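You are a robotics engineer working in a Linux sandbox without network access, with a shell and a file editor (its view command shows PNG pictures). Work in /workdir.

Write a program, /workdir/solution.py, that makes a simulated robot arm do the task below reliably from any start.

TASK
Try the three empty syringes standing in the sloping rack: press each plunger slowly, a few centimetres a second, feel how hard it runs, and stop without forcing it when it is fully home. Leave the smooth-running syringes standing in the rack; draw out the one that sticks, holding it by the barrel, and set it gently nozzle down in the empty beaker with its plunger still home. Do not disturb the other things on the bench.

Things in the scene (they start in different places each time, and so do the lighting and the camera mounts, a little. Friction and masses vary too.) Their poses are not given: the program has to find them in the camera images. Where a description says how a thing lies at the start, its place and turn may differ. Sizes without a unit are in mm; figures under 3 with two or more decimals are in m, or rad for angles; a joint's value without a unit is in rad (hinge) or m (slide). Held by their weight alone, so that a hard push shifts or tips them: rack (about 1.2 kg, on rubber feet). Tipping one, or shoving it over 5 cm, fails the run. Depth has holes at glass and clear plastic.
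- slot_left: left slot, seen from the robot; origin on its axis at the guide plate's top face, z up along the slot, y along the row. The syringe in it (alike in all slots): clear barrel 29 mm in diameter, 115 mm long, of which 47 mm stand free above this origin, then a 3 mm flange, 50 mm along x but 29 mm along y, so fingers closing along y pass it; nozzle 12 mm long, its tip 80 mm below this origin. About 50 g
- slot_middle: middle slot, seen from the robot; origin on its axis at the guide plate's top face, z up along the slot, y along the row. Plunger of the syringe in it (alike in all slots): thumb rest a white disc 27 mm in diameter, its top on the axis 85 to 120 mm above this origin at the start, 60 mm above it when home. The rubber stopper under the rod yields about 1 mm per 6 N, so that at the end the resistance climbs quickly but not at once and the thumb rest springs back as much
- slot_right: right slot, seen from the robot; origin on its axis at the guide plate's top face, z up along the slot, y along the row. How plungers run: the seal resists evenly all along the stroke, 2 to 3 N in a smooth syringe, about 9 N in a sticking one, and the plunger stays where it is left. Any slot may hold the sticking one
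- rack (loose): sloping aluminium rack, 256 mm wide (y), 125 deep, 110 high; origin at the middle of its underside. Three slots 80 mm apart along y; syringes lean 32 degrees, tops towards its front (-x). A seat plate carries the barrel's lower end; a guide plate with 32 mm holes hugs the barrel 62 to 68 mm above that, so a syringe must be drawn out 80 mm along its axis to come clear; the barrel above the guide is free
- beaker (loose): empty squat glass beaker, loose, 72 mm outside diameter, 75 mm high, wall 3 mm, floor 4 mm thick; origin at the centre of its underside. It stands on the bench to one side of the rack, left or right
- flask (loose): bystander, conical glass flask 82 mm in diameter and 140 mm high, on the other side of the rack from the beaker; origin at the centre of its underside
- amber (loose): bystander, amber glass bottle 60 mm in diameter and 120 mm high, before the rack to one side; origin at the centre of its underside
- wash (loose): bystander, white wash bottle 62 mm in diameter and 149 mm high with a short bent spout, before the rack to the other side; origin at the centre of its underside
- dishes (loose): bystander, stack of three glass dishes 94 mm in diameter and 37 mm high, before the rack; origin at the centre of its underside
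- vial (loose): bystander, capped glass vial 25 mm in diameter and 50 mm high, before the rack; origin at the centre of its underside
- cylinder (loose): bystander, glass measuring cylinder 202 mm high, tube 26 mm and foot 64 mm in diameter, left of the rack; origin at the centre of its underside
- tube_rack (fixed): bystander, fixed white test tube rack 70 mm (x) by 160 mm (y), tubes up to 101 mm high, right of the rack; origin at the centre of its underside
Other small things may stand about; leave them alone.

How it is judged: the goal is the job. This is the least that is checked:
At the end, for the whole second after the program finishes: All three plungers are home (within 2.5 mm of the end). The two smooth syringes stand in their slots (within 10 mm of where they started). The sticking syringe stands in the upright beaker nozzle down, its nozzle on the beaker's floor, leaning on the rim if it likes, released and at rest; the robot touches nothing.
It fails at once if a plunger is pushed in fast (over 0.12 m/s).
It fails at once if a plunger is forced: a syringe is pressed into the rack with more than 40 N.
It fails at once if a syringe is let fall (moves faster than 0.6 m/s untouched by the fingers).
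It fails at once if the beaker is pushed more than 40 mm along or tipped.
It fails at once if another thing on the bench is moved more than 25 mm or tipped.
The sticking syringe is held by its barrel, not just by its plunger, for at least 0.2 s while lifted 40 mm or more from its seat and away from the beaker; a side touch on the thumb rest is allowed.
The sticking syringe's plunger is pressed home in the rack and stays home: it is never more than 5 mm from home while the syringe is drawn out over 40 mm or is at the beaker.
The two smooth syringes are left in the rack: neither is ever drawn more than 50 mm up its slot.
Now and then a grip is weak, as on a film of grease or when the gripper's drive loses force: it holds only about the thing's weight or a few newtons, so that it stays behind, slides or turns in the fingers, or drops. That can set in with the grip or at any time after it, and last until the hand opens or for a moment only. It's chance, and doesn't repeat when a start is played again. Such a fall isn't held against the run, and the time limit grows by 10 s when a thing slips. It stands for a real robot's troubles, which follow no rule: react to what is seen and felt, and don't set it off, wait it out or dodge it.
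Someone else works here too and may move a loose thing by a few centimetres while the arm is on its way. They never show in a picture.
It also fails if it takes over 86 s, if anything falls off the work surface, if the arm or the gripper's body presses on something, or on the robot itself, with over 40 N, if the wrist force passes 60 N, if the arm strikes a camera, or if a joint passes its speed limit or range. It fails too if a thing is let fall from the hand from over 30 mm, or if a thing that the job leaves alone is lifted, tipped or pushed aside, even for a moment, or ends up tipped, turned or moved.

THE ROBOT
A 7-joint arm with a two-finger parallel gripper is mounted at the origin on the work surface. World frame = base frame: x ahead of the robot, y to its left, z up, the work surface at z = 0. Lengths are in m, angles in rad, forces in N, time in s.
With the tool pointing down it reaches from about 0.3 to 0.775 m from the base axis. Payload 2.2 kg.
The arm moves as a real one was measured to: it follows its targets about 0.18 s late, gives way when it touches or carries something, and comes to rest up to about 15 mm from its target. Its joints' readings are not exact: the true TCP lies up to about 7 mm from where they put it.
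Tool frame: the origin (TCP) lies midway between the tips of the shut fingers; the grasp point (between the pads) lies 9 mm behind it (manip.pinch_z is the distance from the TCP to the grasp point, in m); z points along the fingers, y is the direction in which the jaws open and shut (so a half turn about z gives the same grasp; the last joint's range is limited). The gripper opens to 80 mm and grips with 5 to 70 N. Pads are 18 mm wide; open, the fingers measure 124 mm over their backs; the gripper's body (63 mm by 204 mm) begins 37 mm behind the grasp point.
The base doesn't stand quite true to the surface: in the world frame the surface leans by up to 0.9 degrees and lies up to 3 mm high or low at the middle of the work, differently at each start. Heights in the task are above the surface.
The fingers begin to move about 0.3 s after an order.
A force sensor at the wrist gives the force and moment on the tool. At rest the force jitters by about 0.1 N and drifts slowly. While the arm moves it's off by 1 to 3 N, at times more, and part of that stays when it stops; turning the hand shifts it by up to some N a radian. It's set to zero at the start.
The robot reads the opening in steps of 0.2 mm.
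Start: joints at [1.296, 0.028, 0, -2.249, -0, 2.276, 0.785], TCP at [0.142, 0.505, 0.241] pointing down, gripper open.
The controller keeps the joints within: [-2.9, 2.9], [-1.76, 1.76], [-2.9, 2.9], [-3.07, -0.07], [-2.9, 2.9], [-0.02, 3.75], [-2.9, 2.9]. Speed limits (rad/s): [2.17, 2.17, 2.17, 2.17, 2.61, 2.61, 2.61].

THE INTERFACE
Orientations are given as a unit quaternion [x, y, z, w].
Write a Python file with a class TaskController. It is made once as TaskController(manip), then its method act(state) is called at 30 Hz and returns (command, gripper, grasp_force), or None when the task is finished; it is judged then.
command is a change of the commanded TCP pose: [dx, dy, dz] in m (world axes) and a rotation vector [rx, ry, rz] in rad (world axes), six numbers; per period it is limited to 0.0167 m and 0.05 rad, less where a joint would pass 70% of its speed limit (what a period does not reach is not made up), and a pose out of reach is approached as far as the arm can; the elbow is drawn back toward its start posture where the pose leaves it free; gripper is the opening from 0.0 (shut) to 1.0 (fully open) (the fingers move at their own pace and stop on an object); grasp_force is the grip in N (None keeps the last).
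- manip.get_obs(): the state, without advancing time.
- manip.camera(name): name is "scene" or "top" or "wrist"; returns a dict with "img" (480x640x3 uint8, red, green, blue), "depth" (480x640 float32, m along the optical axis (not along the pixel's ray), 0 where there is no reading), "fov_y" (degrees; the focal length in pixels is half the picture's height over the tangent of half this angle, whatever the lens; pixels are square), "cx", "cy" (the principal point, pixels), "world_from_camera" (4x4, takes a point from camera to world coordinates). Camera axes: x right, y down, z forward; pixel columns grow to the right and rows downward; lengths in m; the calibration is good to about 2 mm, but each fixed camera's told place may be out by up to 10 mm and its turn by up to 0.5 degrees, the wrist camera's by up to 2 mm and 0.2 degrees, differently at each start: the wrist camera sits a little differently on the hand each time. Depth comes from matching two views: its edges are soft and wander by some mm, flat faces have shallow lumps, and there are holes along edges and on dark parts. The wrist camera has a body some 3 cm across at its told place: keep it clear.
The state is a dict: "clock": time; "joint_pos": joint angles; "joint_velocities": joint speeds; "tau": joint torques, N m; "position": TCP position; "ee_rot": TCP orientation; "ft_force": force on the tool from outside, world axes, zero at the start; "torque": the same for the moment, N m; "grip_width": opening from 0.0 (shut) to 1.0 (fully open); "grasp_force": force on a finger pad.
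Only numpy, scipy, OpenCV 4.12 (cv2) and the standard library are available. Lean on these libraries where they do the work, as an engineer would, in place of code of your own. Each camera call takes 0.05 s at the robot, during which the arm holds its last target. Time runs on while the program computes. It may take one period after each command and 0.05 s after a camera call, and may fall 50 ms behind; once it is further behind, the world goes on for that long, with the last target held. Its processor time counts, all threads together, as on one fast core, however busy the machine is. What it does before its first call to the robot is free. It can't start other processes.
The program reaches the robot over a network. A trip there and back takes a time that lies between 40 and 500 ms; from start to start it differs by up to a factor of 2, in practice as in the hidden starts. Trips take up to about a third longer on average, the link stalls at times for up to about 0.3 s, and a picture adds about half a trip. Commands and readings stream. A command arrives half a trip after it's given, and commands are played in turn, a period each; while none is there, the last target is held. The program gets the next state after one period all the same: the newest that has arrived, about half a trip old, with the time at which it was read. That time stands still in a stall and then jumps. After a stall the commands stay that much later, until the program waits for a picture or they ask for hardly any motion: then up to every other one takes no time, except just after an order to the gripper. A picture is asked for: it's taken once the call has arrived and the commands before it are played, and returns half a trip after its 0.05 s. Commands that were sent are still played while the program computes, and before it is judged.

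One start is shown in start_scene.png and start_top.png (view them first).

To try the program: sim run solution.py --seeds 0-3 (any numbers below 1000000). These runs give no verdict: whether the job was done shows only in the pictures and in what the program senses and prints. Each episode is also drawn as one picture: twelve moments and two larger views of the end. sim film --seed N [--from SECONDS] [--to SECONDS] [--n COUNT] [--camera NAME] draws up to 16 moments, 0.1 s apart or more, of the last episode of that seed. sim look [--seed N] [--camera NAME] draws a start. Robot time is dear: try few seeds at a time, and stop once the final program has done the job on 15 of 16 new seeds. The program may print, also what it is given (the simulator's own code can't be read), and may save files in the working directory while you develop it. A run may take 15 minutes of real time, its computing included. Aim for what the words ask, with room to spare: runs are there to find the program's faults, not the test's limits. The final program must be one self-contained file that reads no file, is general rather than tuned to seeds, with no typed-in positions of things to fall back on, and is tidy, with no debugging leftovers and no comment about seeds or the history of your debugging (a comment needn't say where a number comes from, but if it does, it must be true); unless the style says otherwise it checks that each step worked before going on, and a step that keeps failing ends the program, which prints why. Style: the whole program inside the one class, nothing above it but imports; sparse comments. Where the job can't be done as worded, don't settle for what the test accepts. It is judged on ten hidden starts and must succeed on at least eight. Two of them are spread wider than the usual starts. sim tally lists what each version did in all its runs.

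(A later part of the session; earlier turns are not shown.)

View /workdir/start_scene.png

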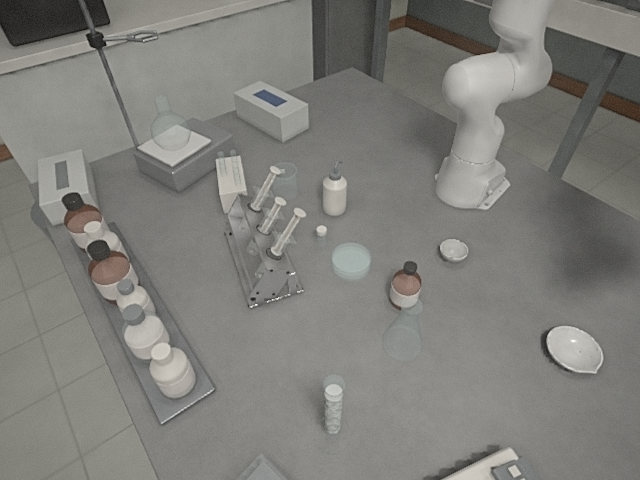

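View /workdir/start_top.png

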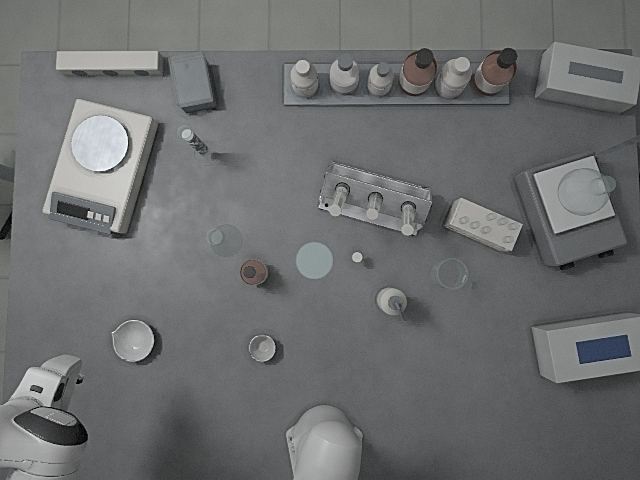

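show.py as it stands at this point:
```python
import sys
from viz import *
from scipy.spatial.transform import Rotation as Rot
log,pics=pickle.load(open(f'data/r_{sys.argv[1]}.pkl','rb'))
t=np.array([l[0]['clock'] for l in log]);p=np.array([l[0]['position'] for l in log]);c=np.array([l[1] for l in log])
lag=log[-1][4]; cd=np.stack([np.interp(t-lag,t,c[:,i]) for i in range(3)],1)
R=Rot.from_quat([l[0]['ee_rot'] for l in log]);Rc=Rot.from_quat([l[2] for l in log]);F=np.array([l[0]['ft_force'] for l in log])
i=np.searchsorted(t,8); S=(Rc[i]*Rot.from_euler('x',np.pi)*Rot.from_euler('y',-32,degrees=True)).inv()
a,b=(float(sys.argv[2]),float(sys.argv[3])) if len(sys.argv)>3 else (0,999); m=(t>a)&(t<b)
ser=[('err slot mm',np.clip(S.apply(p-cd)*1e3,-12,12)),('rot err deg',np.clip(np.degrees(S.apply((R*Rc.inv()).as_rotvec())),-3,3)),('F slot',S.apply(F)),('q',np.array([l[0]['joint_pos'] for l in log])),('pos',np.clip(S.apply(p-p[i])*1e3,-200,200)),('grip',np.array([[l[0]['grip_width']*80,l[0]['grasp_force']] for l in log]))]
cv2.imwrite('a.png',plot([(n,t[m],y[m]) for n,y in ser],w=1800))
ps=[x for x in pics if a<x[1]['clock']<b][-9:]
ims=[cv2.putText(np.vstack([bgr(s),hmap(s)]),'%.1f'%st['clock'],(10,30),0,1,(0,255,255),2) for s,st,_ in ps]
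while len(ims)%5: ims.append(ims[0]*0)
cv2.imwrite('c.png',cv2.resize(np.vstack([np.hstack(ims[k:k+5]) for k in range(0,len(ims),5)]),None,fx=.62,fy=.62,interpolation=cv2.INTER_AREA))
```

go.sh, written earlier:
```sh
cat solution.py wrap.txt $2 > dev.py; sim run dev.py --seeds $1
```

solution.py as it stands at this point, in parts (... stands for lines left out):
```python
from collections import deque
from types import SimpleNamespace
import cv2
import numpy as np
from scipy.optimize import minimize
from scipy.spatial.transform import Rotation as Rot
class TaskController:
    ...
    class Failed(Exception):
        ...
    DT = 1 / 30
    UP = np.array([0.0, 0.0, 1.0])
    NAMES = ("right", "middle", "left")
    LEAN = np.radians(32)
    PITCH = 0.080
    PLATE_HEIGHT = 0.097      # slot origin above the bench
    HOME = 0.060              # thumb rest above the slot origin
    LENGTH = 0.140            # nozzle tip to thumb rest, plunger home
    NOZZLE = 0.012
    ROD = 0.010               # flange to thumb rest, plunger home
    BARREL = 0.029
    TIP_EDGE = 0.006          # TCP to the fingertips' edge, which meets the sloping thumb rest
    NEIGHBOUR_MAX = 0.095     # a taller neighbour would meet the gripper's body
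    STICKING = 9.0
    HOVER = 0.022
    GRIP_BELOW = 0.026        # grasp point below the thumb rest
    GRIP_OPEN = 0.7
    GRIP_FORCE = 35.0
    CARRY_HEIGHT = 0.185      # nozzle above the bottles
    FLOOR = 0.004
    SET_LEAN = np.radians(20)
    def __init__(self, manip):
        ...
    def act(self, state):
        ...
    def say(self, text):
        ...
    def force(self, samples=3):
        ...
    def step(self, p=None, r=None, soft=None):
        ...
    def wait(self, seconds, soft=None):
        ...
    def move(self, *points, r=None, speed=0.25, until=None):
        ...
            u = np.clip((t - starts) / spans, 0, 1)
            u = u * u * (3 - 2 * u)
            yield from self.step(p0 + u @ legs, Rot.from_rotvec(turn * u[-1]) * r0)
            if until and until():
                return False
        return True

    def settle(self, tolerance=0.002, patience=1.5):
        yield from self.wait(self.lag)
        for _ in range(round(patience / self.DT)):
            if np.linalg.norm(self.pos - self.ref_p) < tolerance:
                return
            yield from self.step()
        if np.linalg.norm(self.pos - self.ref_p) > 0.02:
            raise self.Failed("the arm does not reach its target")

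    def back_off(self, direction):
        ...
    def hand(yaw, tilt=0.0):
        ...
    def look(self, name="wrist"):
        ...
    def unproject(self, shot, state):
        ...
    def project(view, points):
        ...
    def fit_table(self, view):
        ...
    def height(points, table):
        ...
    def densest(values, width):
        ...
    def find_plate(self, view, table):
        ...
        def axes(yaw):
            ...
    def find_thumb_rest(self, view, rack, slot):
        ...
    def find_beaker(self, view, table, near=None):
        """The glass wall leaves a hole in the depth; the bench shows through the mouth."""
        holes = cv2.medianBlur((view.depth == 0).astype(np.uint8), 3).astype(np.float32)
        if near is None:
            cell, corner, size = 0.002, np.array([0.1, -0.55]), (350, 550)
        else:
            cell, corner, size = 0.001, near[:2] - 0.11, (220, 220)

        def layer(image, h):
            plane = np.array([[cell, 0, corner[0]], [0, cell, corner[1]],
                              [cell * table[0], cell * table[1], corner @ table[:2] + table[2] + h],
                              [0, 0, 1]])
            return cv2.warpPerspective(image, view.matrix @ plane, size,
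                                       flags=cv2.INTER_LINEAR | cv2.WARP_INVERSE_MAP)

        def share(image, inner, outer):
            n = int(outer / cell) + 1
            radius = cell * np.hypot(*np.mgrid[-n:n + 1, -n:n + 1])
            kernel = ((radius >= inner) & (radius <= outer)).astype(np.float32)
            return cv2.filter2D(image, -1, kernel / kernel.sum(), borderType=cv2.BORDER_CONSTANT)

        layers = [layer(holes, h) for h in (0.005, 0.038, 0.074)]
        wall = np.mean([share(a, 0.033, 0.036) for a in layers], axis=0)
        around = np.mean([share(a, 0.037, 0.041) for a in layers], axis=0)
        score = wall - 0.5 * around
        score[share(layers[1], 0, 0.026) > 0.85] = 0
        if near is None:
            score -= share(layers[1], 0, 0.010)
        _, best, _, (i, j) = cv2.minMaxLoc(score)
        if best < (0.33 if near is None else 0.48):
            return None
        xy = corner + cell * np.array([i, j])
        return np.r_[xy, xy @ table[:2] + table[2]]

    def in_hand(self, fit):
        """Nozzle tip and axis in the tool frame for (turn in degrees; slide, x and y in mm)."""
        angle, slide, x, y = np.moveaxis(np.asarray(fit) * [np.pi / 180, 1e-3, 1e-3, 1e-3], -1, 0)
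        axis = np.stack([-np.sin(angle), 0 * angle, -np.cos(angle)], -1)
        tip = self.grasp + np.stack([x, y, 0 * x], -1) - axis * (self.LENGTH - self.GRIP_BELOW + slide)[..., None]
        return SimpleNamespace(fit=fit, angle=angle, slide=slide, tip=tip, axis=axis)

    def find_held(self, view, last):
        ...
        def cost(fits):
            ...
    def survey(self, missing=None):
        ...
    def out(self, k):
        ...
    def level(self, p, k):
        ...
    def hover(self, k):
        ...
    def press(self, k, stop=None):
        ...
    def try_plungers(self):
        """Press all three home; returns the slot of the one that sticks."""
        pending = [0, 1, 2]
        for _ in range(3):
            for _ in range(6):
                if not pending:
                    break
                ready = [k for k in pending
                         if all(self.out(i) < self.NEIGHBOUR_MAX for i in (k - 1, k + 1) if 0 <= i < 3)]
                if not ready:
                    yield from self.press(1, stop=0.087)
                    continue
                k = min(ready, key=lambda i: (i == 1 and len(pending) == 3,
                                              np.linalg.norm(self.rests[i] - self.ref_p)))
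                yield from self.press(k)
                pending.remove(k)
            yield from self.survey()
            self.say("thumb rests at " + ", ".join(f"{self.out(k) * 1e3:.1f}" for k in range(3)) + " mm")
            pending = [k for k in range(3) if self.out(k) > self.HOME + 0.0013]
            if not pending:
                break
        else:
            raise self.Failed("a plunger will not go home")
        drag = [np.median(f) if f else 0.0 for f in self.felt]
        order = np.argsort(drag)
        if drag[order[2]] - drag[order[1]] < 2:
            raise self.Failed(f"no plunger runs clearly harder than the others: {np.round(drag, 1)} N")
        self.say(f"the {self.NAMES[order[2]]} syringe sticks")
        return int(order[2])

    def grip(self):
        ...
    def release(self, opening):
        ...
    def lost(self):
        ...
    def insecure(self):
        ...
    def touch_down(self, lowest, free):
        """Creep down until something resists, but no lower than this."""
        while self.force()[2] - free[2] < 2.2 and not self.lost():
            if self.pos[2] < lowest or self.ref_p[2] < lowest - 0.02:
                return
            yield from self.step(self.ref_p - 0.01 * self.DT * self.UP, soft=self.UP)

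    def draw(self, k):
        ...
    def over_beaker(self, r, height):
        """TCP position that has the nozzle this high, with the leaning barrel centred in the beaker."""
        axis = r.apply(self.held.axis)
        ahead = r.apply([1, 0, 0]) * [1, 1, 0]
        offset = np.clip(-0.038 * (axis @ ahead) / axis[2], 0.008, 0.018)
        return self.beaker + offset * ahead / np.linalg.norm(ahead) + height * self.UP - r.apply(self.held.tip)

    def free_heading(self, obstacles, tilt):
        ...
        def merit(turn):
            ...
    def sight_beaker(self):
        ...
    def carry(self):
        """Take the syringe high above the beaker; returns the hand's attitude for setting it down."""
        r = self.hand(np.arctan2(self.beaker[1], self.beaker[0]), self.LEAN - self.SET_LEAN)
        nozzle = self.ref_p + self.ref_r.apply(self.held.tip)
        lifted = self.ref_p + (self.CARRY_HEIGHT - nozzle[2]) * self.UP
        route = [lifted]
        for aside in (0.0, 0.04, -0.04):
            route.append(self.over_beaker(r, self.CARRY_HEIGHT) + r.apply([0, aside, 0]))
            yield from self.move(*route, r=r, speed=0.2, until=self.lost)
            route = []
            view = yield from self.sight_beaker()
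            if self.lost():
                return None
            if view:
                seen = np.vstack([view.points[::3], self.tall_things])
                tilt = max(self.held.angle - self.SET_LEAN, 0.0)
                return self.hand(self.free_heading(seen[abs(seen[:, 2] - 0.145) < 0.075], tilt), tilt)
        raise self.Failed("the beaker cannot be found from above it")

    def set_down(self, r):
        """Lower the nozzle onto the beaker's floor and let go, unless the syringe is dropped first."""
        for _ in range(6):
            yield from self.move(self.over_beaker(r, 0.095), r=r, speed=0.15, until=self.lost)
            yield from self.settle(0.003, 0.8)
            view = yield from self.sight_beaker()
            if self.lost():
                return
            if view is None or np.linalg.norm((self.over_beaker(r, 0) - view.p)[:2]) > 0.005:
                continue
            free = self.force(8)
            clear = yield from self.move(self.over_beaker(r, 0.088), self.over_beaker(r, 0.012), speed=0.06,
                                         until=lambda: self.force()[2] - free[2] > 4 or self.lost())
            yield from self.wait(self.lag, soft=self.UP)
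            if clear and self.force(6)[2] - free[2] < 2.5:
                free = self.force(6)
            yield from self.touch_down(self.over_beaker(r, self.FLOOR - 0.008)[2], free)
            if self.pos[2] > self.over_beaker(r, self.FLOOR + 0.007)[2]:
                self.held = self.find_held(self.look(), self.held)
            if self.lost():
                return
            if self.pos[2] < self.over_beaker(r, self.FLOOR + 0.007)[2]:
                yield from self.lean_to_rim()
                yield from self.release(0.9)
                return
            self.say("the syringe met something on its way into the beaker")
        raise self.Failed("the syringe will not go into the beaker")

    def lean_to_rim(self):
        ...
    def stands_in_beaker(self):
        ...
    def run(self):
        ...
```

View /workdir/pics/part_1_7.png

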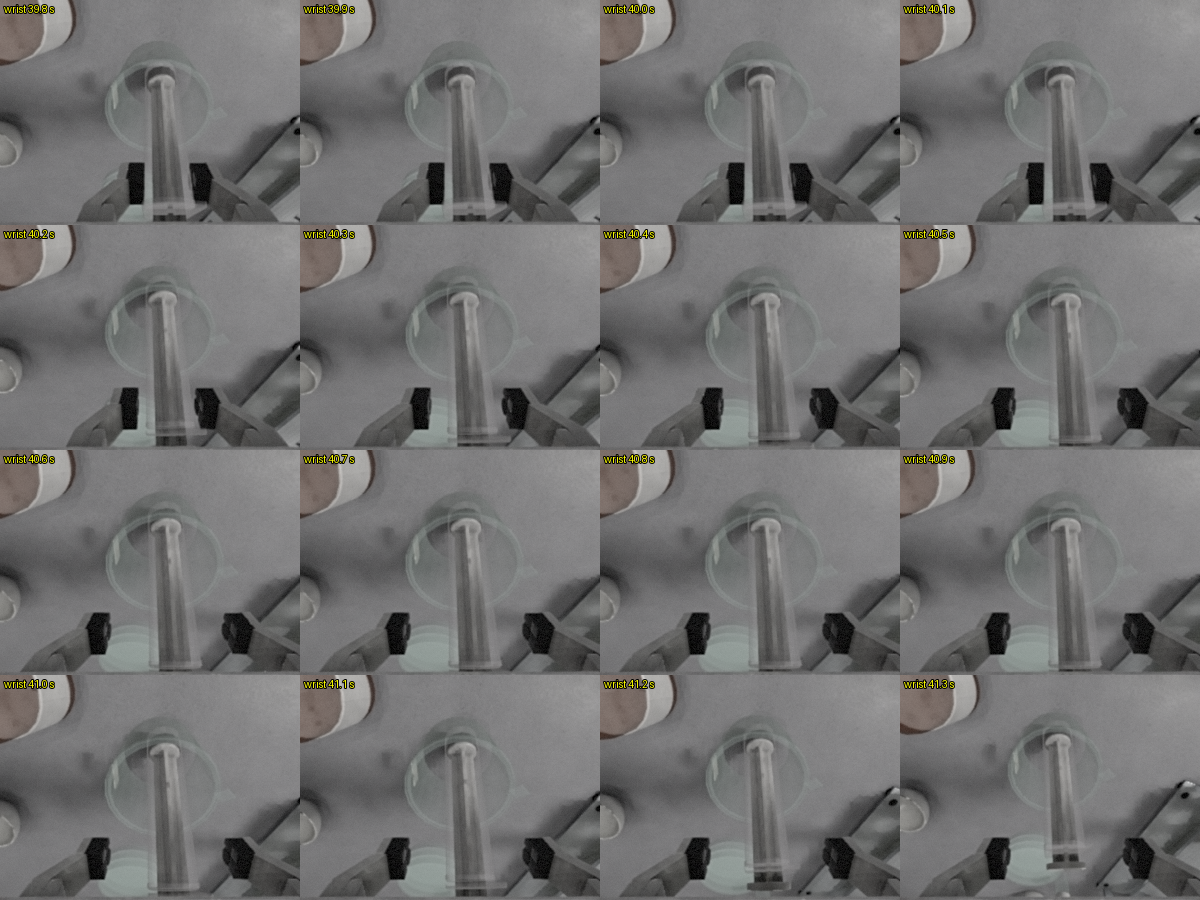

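```bash
cd /workdir; python3 - <<'E'
s=open('solution.py').read()
def rep(a,b):
    global s
    assert s.count(a)==1,a
    s=s.replace(a,b)
rep('''        """Creep down until something resists, but no lower than this."""
        while self.force()[2] - free[2] < 2.2 and not self.lost():
            if self.pos[2] < lowest or self.ref_p[2] < lowest - 0.02:
                return
            yield from self.step(self.ref_p - 0.01 * self.DT * self.UP, soft=self.UP)
''','''        """Creep down until something resists, but no lower than this, then stop pushing."""
        while self.force()[2] - free[2] < 2.2 and not self.lost():
            if self.pos[2] < lowest or self.ref_p[2] < lowest - 0.02:
                break
            yield from self.step(self.ref_p - 0.01 * self.DT * self.UP, soft=self.UP)
        ahead = max(self.pos[2] - self.ref_p[2], 0.0)
        for _ in range(4):
            yield from self.step(self.ref_p + ahead / 4 * self.UP, soft=self.UP)
''')
rep('''        tip = self.grasp + np.stack([x, y, 0 * x], -1) - axis * (self.LENGTH - self.GRIP_BELOW + slide)[..., None]
''','''        reach = self.LENGTH - self.GRIP_BELOW + slide
        tip = self.grasp + np.stack([x, y, 0 * x], -1) - axis * reach[..., None]
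''')
rep('''        return self.beaker + offset * ahead / np.linalg.norm(ahead) + height * self.UP - r.apply(self.held.tip)
''','''        nozzle = self.beaker + offset * ahead / np.linalg.norm(ahead) + height * self.UP
        return nozzle - r.apply(self.held.tip)
''')
rep("def layer(image, h):","def layer(h):");rep("cv2.warpPerspective(image,","cv2.warpPerspective(holes,");rep("layer(holes, h)","layer(h)")
rep("# TCP to the fingertips' edge, which meets the sloping thumb rest","# aim point, near the fingertip edge that meets the sloping thumb rest")
rep("def settle(self, tolerance=0.002, patience=1.5)","def settle(self, tolerance, patience=1.5)")
open('solution.py','w').write(s)
E
cat f_base.txt - > f3.txt <<'E'
class TaskController(Quick):
    n=0; OPEN=0.375; loose=False
    def insecure(s):
        return abs(s.width - s.BARREL) > 0.0018
    def set_down(s, r):
        s.down=True
        yield from Logged.set_down(s, r)
    def find_held(s, v, last):
        h=Logged.find_held(s,v,last); print('held',np.round(h.fit,1)); return h
    def hook(s):
        if s.n==0 and s.opening==0 and .027<s.width<.03 and s.state['grasp_force']>20:
            s.n=1; s.TICKS=MODE[0]; return True
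        if s.n==1 and hasattr(s,'down') and s.pos[2]<MODE[1]:
            s.n=2; s.TICKS=2; return True
E
(cat f3.txt; echo "MODE=(40,0.25)") > f3a.txt; (cat f3.txt; echo "MODE=(24,0.18)") > f3b.txt
sh go.sh 16 f3a.txt; sh go.sh 17 f3b.txt
```

```text
seed 16: ran (60.71 s, 0.36 s of it while the program computed)
  peaks (forces smoothed over 0.04 s; joint_speed as a share of its limit): {'wrist_N': 12.03, 'joint_speed': 0.31}
  printed:
    [ 12.6 s] left plunger: from 106 to 58 mm, 8.7 N on the way, 10.8 N at the end
    [ 19.5 s] right plunger: from 114 to 61 mm, 2.1 N on the way, 4.7 N at the end
    [ 24.6 s] middle plunger: from 88 to 60 mm, 2.8 N on the way, 5.5 N at the end
    [ 26.1 s] thumb rests at 59.8, 60.1, 60.0 mm
    [ 26.1 s] the left syringe sticks
    INJECT 31.725
    [ 33.3 s] the grip is not firm (slid 37 mm), putting the syringe back
    held [29.6 -1.6 -0.   0.8]
    INJECT 48.1333
    held [21.  23.7  0.  -1.9]
    [ 59.0 s] the sticking syringe stands in the beaker
    log 384114 lag 0.33
seed 16 drawn, picture: /workdir/pics/film_27_16.png
1 run
seed 17: ran (58.12 s, 0.42 s of it while the program computed)
  peaks (forces smoothed over 0.04 s; joint_speed as a share of its limit): {'wrist_N': 12.63, 'joint_speed': 0.26}
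  printed:
    [ 12.6 s] left plunger: from 99 to 61 mm, 1.8 N on the way, 4.1 N at the end
    [ 20.0 s] right plunger: from 120 to 59 mm, 9.0 N on the way, 11.1 N at the end
    [ 25.1 s] middle plunger: from 83 to 61 mm, 2.7 N on the way, 5.0 N at the end
    [ 26.6 s] thumb rests at 59.9, 59.9, 59.8 mm
    [ 26.6 s] the right syringe sticks
    INJECT 33.025
    [ 34.6 s] the grip is not firm (slid 45 mm), putting the syringe back
    held [30.4 -1.1 -0.7  0.6]
    held [31.  -1.1 -0.7  0.8]
    held [31.   0.2 -0.7  0.7]
    INJECT 52.0583
    held [26.9 22.6 -0.7  0.7]
    [ 56.5 s] the sticking syringe stands in the beaker
    log 404905 lag 0.29
seed 17 drawn, picture: /workdir/pics/film_28_17.png
1 run
```

```bash
cd /workdir; python3 show.py 404905 31 60; mv a.png b.png; mv c.png d.png; python3 show.py 384114 30 60
```

View /workdir/a.png

View /workdir/c.png

View /workdir/d.png

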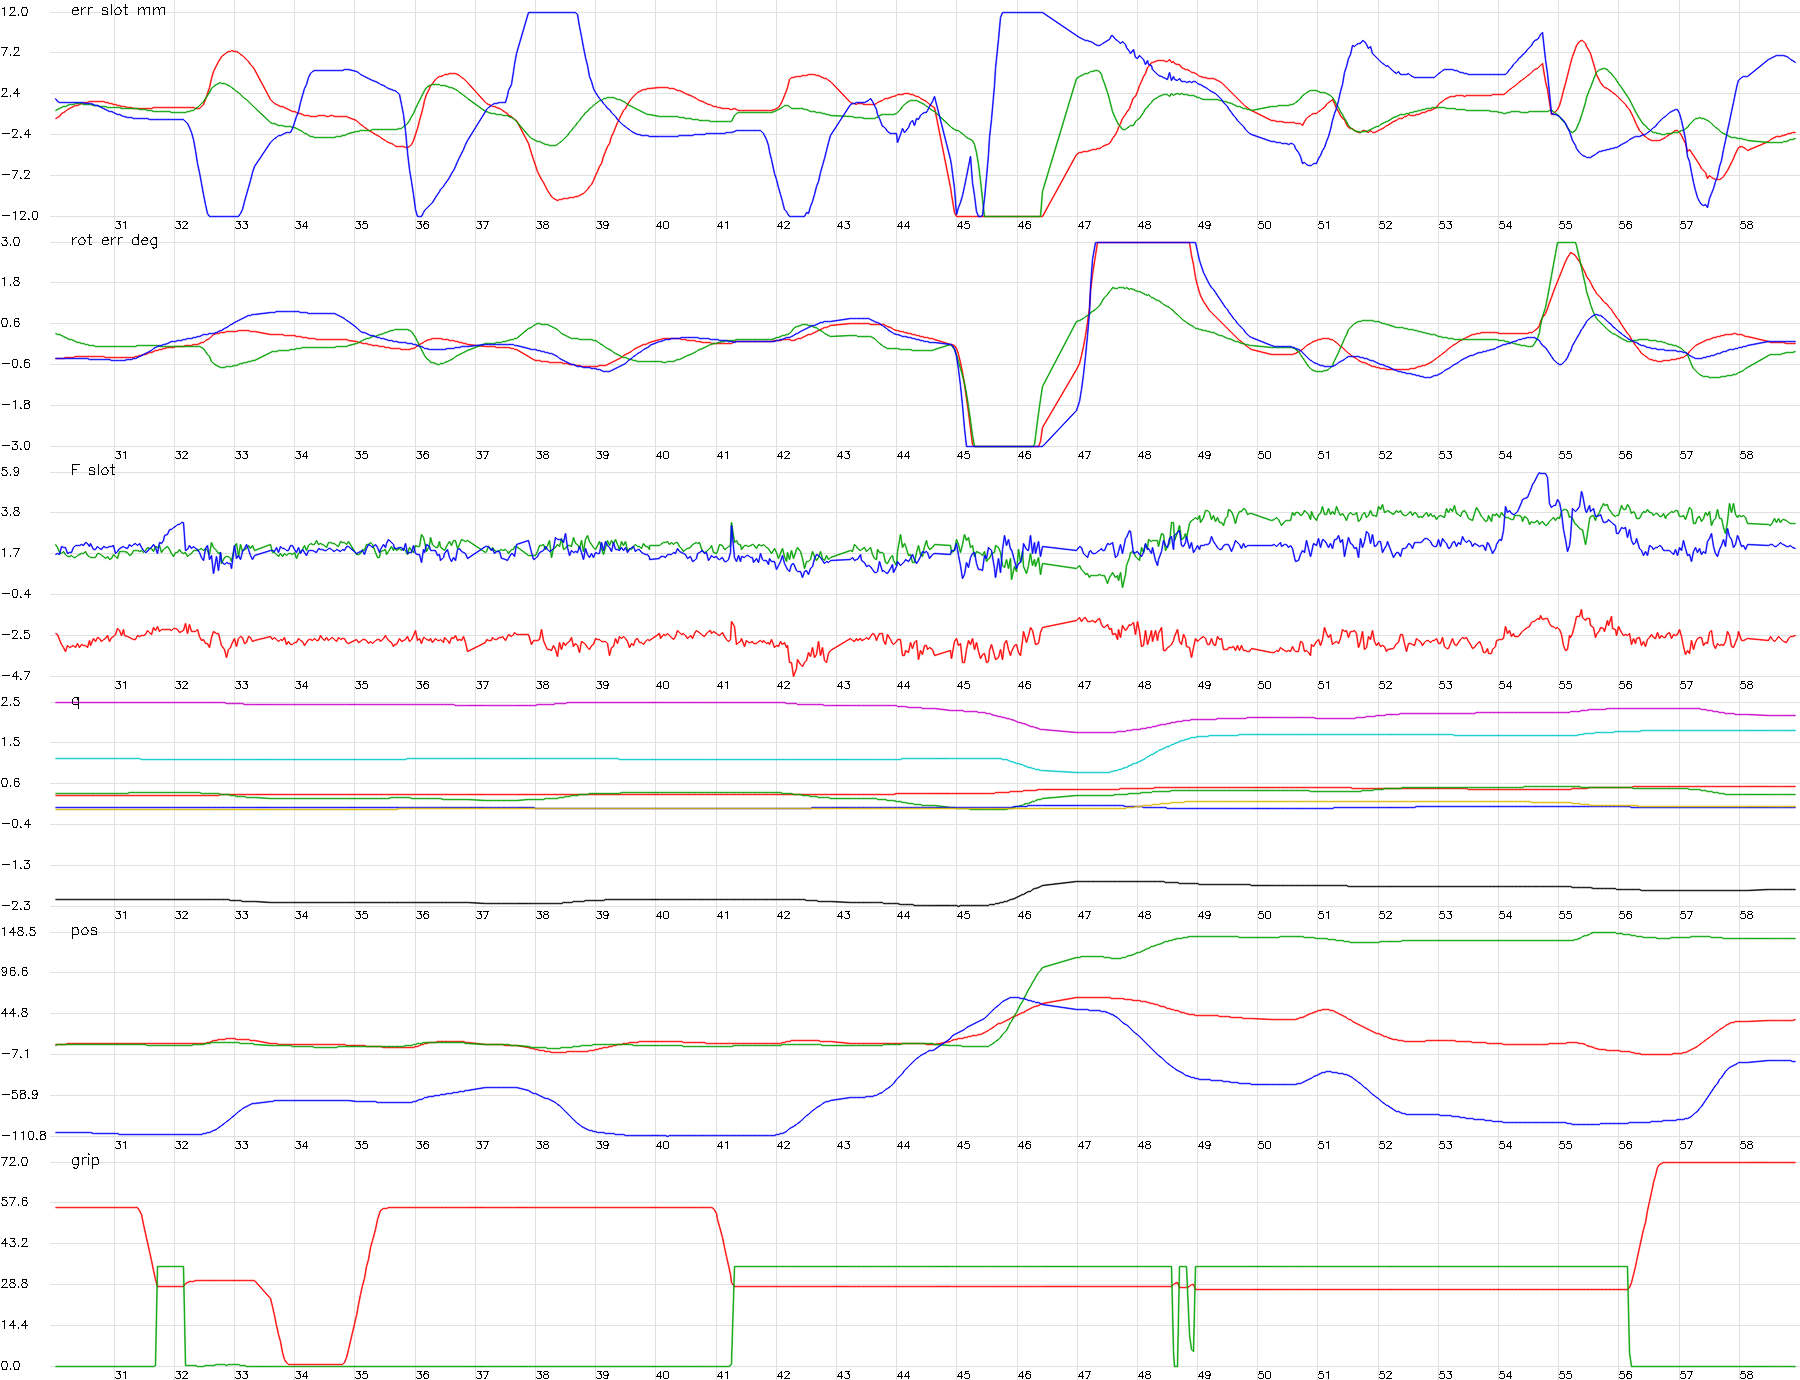

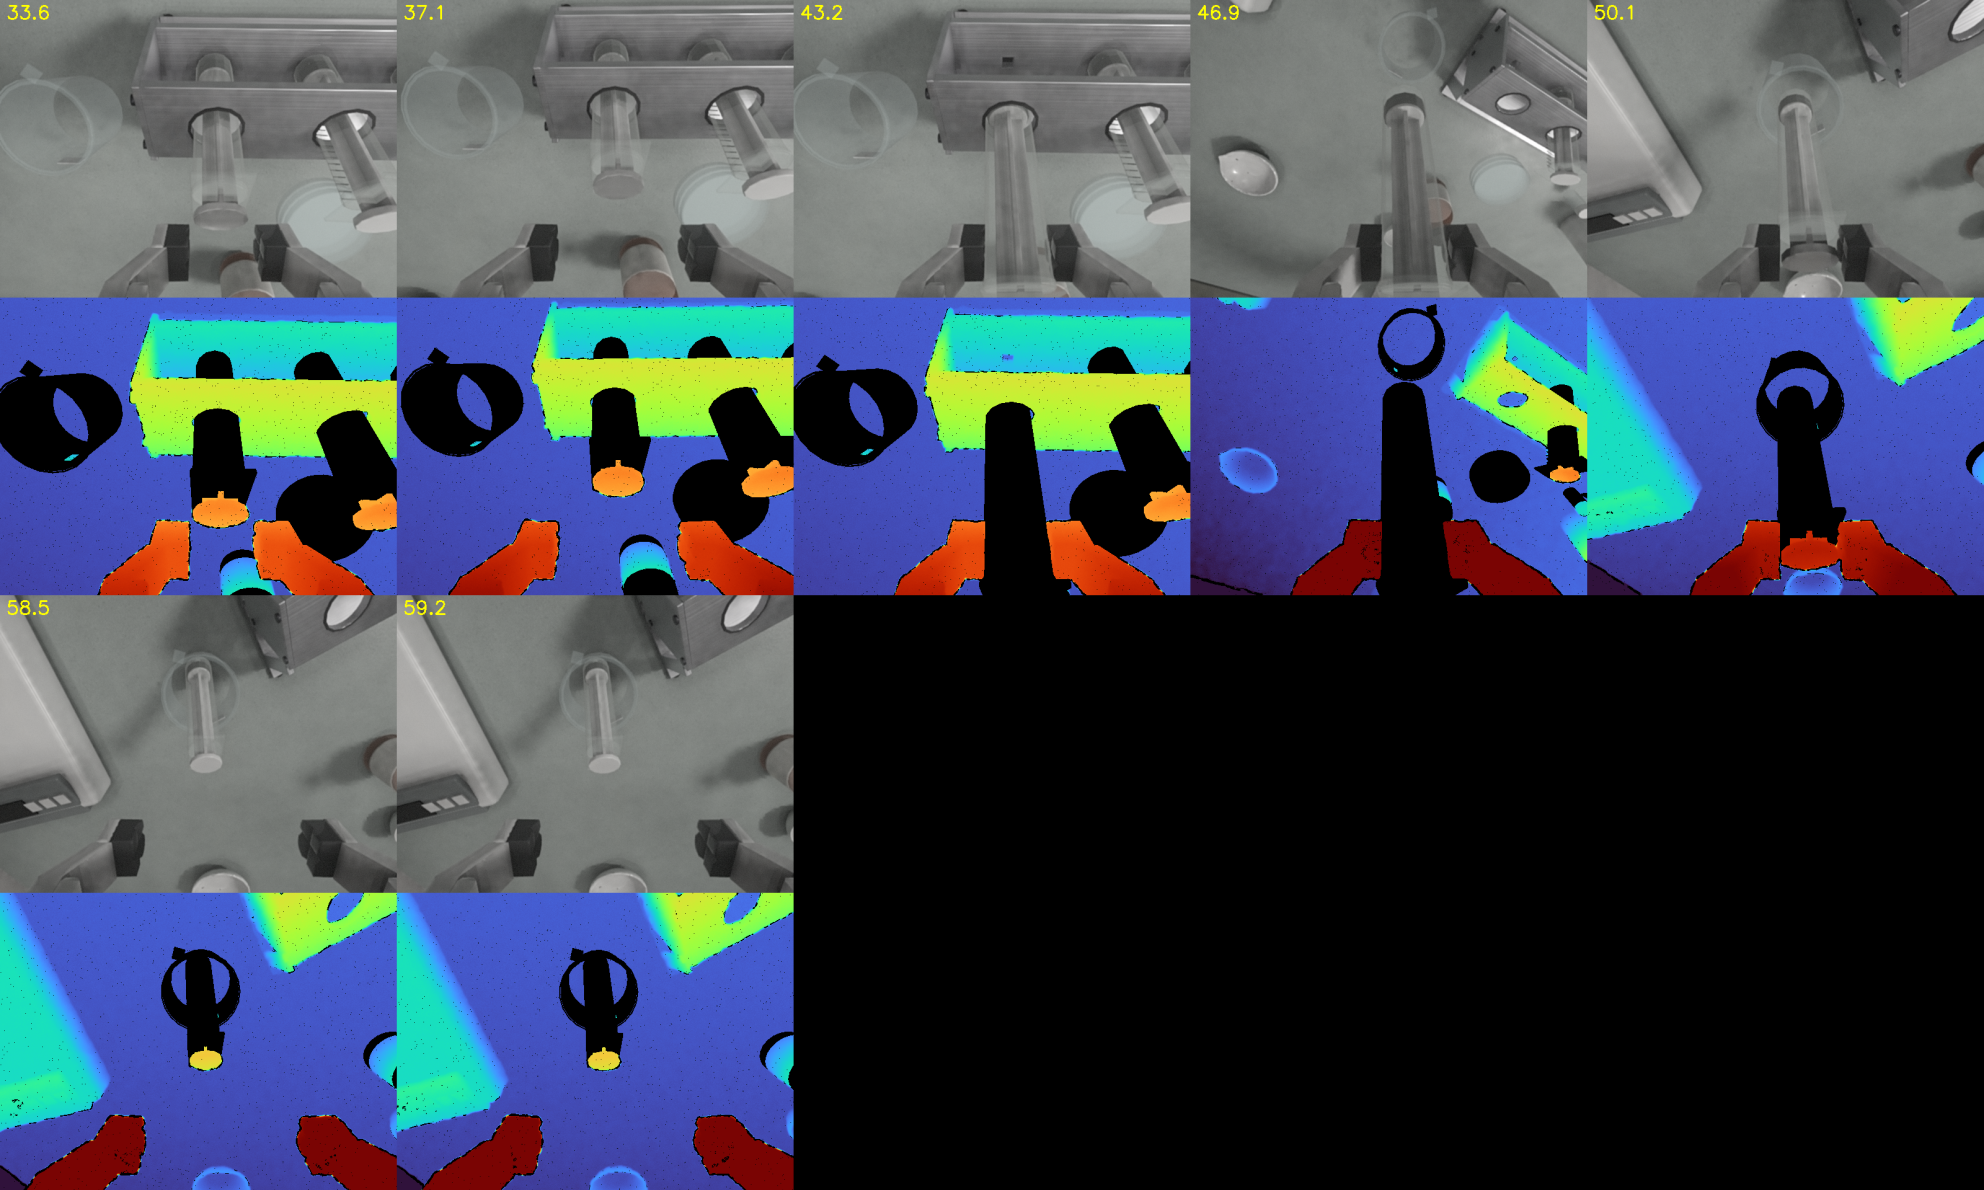

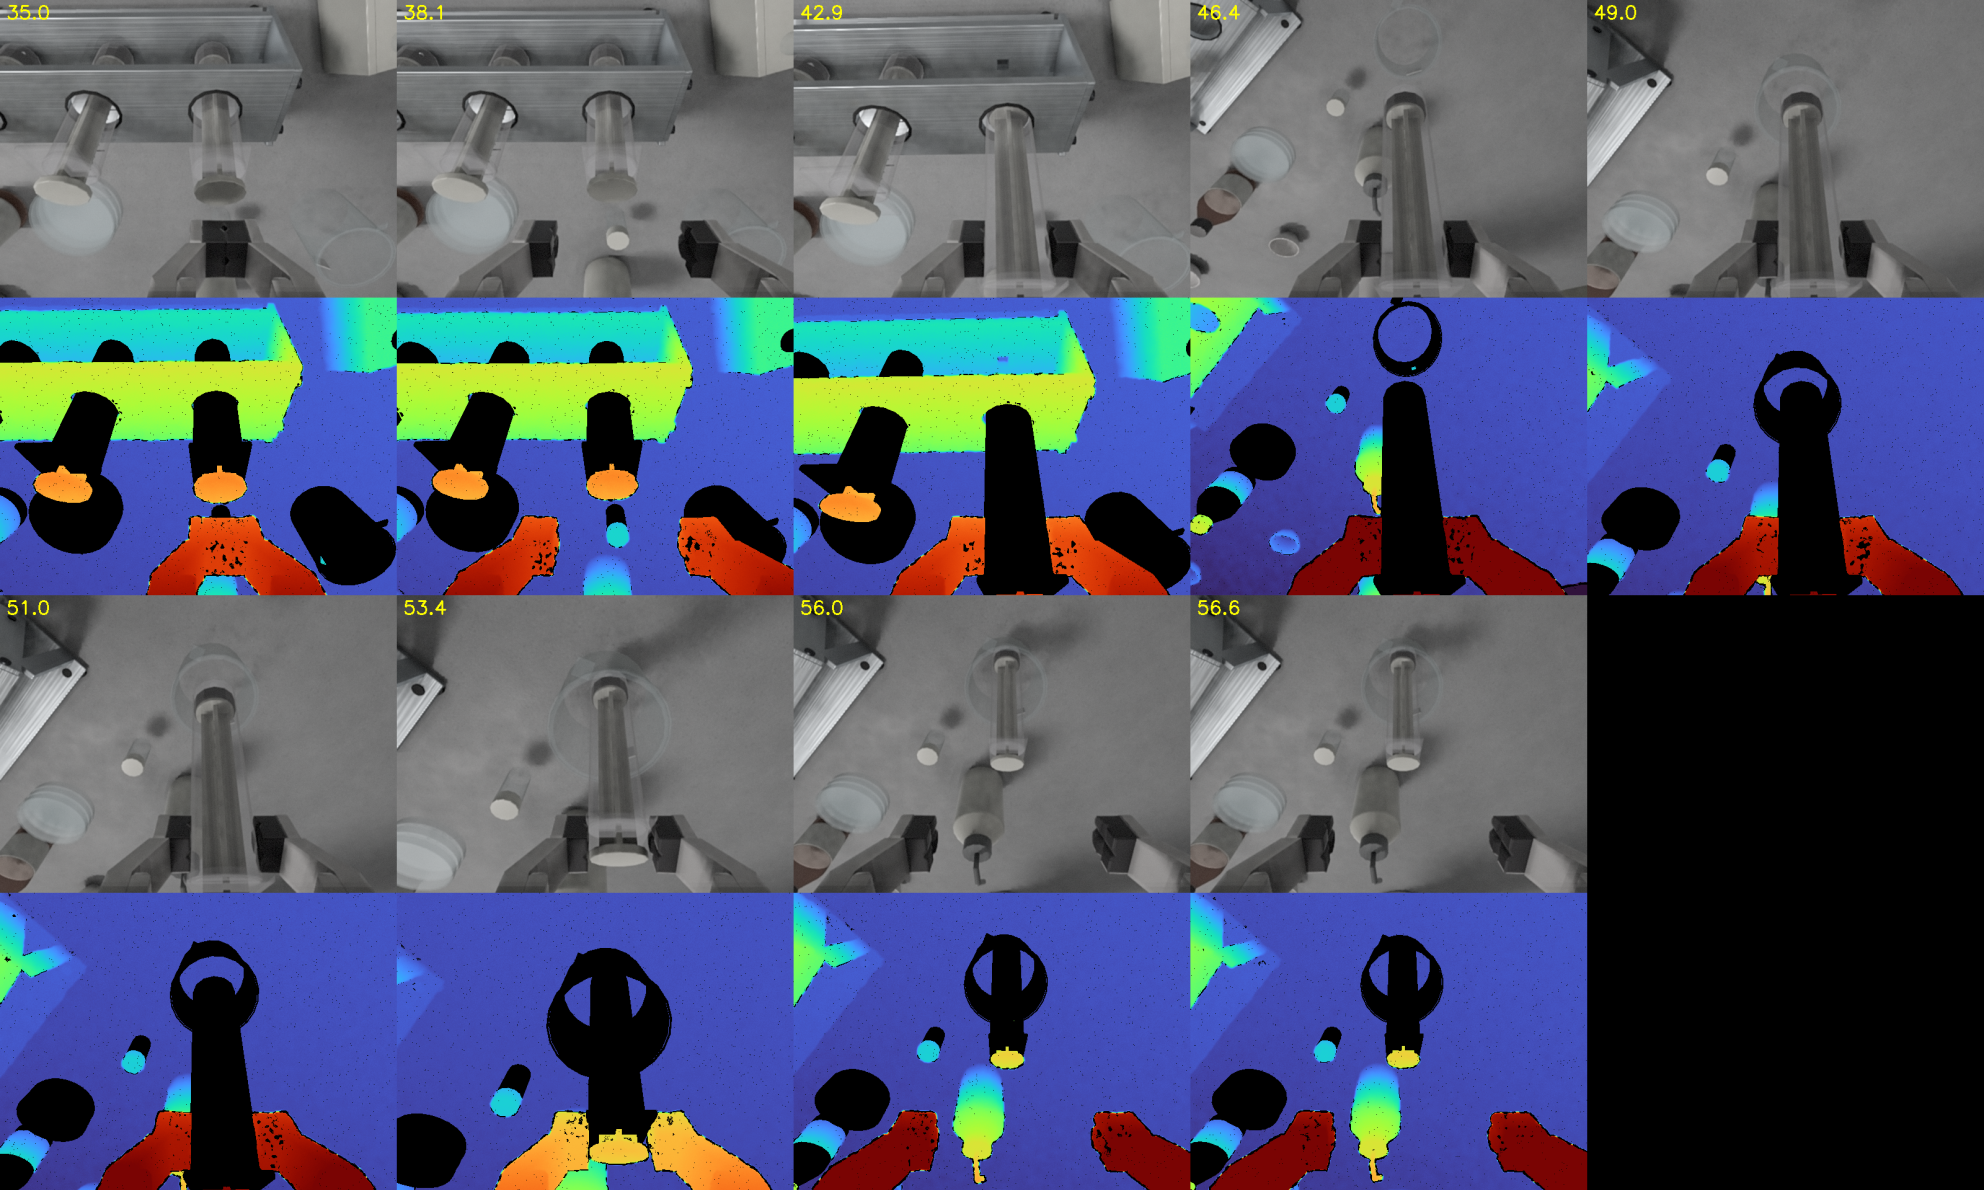

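```bash
cd /workdir; python3 - <<'E'
s=open('solution.py').read()
def rep(a,b):
    global s
    assert s.count(a)==1,a
    s=s.replace(a,b)
rep('''        for aside in (0.0, 0.04, -0.04):
            route.append(self.over_beaker(r, self.CARRY_HEIGHT) + r.apply([0, aside, 0]))
''','''        for aside in ([0, 0, 0], [0.05, 0.02, 0], [0.01, -0.05, 0]):
            route.append(self.over_beaker(r, self.CARRY_HEIGHT) + r.apply(aside))
''')
rep('''        pending = [0, 1, 2]
''','''        pending, before = [0, 1, 2], np.array(self.slots)
''')
rep('''        self.say(f"the {self.NAMES[order[2]]} syringe sticks")
''','''        shift = np.linalg.norm(self.slots - before, axis=1).max()
        self.say(f"the {self.NAMES[order[2]]} syringe sticks; the rack has moved {shift * 1e3:.0f} mm")
''')
rep('''                yield from self.lean_to_rim()
''','''                self.say(f"nozzle down; in the fingers it slid {self.held.slide * 1e3:.0f} mm "
                         f"and turned {np.degrees(self.LEAN - self.held.angle):.0f} degrees")
                yield from self.lean_to_rim()
''')
open('solution.py','w').write(s)
E
sim run solution.py --seeds 100-107
```

```text
seed 100: ran (46.46 s, 0.22 s of it while the program computed)
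  peaks (forces smoothed over 0.04 s; joint_speed as a share of its limit): {'wrist_N': 12.17, 'joint_speed': 0.26}
  printed:
    [ 11.0 s] left plunger: from 102 to 60 mm, 3.1 N on the way, 5.3 N at the end
    [ 16.2 s] middle plunger: from 87 to 60 mm, 2.2 N on the way, 5.2 N at the end
    [ 22.2 s] right plunger: from 93 to 58 mm, 9.1 N on the way, 11.1 N at the end
    [ 24.0 s] thumb rests at 59.7, 59.8, 59.8 mm
    [ 24.0 s] the right syringe sticks; the rack has moved 1 mm
    [ 41.4 s] nozzle down; in the fingers it slid 1 mm and turned 3 degrees
    [ 44.9 s] the sticking syringe stands in the beaker
seed 101: ran (46.9 s, 0.2 s of it while the program computed)
  peaks (forces smoothed over 0.04 s; joint_speed as a share of its limit): {'wrist_N': 12.62, 'joint_speed': 0.24}
  printed:
    [ 11.9 s] left plunger: from 107 to 60 mm, 2.0 N on the way, 5.2 N at the end
    [ 18.7 s] right plunger: from 108 to 60 mm, 2.6 N on the way, 4.7 N at the end
    [ 24.2 s] middle plunger: from 91 to 58 mm, 8.6 N on the way, 10.9 N at the end
    [ 25.6 s] thumb rests at 59.8, 59.7, 59.7 mm
    [ 25.6 s] the middle syringe sticks; the rack has moved 0 mm
    [ 42.2 s] nozzle down; in the fingers it slid 0 mm and turned 2 degrees
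    [ 45.4 s] the sticking syringe stands in the beaker
seed 102: ran (42.83 s, 0.23 s of it while the program computed)
  peaks (forces smoothed over 0.04 s; joint_speed as a share of its limit): {'wrist_N': 12.49, 'joint_speed': 0.29}
  printed:
    [  7.2 s] middle plunger: from 99 to 63 mm, 2.0 N on the way, 5.6 N at the end
    [ 12.7 s] right plunger: from 88 to 63 mm, 2.8 N on the way, 5.5 N at the end
    [ 18.7 s] left plunger: from 94 to 61 mm, 9.0 N on the way, 11.8 N at the end
    [ 20.2 s] thumb rests at 60.0, 59.8, 59.8 mm
    [ 20.2 s] the left syringe sticks; the rack has moved 1 mm
    [ 37.9 s] nozzle down; in the fingers it slid 0 mm and turned 1 degrees
    [ 41.3 s] the sticking syringe stands in the beaker
seed 103: ran (52.58 s, 0.28 s of it while the program computed)
  peaks (forces smoothed over 0.04 s; joint_speed as a share of its limit): {'wrist_N': 15.98, 'joint_speed': 0.27}
  printed:
    [ 13.9 s] left plunger: from 113 to 61 mm, 2.5 N on the way, 4.9 N at the end
    [ 20.2 s] middle plunger: from 83 to 59 mm, 9.1 N on the way, 12.1 N at the end
    [ 26.2 s] right plunger: from 88 to 61 mm, 1.9 N on the way, 4.7 N at the end
    [ 27.9 s] thumb rests at 59.9, 59.9, 59.8 mm
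    [ 27.9 s] the middle syringe sticks; the rack has moved 2 mm
    [ 47.4 s] nozzle down; in the fingers it slid 4 mm and turned 3 degrees
    [ 51.0 s] the sticking syringe stands in the beaker
seed 104: ran (48.0 s, 0.22 s of it while the program computed)
  peaks (forces smoothed over 0.04 s; joint_speed as a share of its limit): {'wrist_N': 13.0, 'joint_speed': 0.26}
  printed:
    [ 11.2 s] right plunger: from 100 to 60 mm, 2.4 N on the way, 4.5 N at the end
    [ 16.6 s] middle plunger: from 87 to 61 mm, 2.3 N on the way, 4.3 N at the end
    [ 22.7 s] left plunger: from 92 to 58 mm, 8.9 N on the way, 11.9 N at the end
    [ 24.5 s] thumb rests at 59.8, 59.9, 59.9 mm
    [ 24.5 s] the left syringe sticks; the rack has moved 2 mm
    [ 42.8 s] nozzle down; in the fingers it slid 1 mm and turned 2 degrees
    [ 46.4 s] the sticking syringe stands in the beaker
seed 105: ran (45.28 s, 0.27 s of it while the program computed)
  peaks (forces smoothed over 0.04 s; joint_speed as a share of its limit): {'wrist_N': 14.86, 'joint_speed': 0.28}
  printed:
    [  7.5 s] left plunger: from 103 to 62 mm, 1.9 N on the way, 4.5 N at the end
    [ 14.5 s] right plunger: from 99 to 60 mm, 8.8 N on the way, 11.3 N at the end
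    [ 20.0 s] middle plunger: from 93 to 61 mm, 2.6 N on the way, 5.5 N at the end
    [ 21.4 s] thumb rests at 59.9, 60.1, 60.0 mm
    [ 21.4 s] the right syringe sticks; the rack has moved 1 mm
    [ 40.4 s] nozzle down; in the fingers it slid 2 mm and turned 3 degrees
    [ 43.6 s] the sticking syringe stands in the beaker
seed 106: ran (50.34 s, 0.28 s of it while the program computed)
  peaks (forces smoothed over 0.04 s; joint_speed as a share of its limit): {'wrist_N': 12.23, 'joint_speed': 0.31}
  printed:
    [ 13.5 s] left plunger: from 102 to 59 mm, 9.2 N on the way, 11.2 N at the end
    [ 19.3 s] right plunger: from 96 to 61 mm, 2.7 N on the way, 4.7 N at the end
    [ 24.7 s] middle plunger: from 86 to 61 mm, 2.0 N on the way, 4.9 N at the end
    [ 26.2 s] thumb rests at 60.0, 59.9, 59.9 mm
    [ 26.2 s] the left syringe sticks; the rack has moved 1 mm
    [ 45.5 s] nozzle down; in the fingers it slid 0 mm and turned 1 degrees
    [ 48.8 s] the sticking syringe stands in the beaker
seed 107: ran (47.98 s, 0.19 s of it while the program computed)
  peaks (forces smoothed over 0.04 s; joint_speed as a share of its limit): {'wrist_N': 11.32, 'joint_speed': 0.24}
  printed:
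    [ 13.6 s] right plunger: from 109 to 62 mm, 2.2 N on the way, 4.9 N at the end
    [ 19.0 s] middle plunger: from 88 to 60 mm, 8.7 N on the way, 10.7 N at the end
    [ 23.8 s] left plunger: from 88 to 62 mm, 2.4 N on the way, 5.2 N at the end
    [ 25.4 s] thumb rests at 59.9, 60.0, 59.9 mm
    [ 25.4 s] the middle syringe sticks; the rack has moved 1 mm
    [ 43.1 s] nozzle down; in the fingers it slid -0 mm and turned 2 degrees
    [ 46.4 s] the sticking syringe stands in the beaker
seed 100 drawn, picture: /workdir/pics/film_36_100.png
seed 101 drawn, picture: /workdir/pics/film_36_101.png
seed 102 drawn, picture: /workdir/pics/film_36_102.png
seed 103 drawn, picture: /workdir/pics/film_36_103.png
seed 104 drawn, picture: /workdir/pics/film_36_104.png
seed 105 drawn, picture: /workdir/pics/film_36_105.png
seed 106 drawn, picture: /workdir/pics/film_36_106.png
seed 107 drawn, picture: /workdir/pics/film_36_107.png
8 run
```

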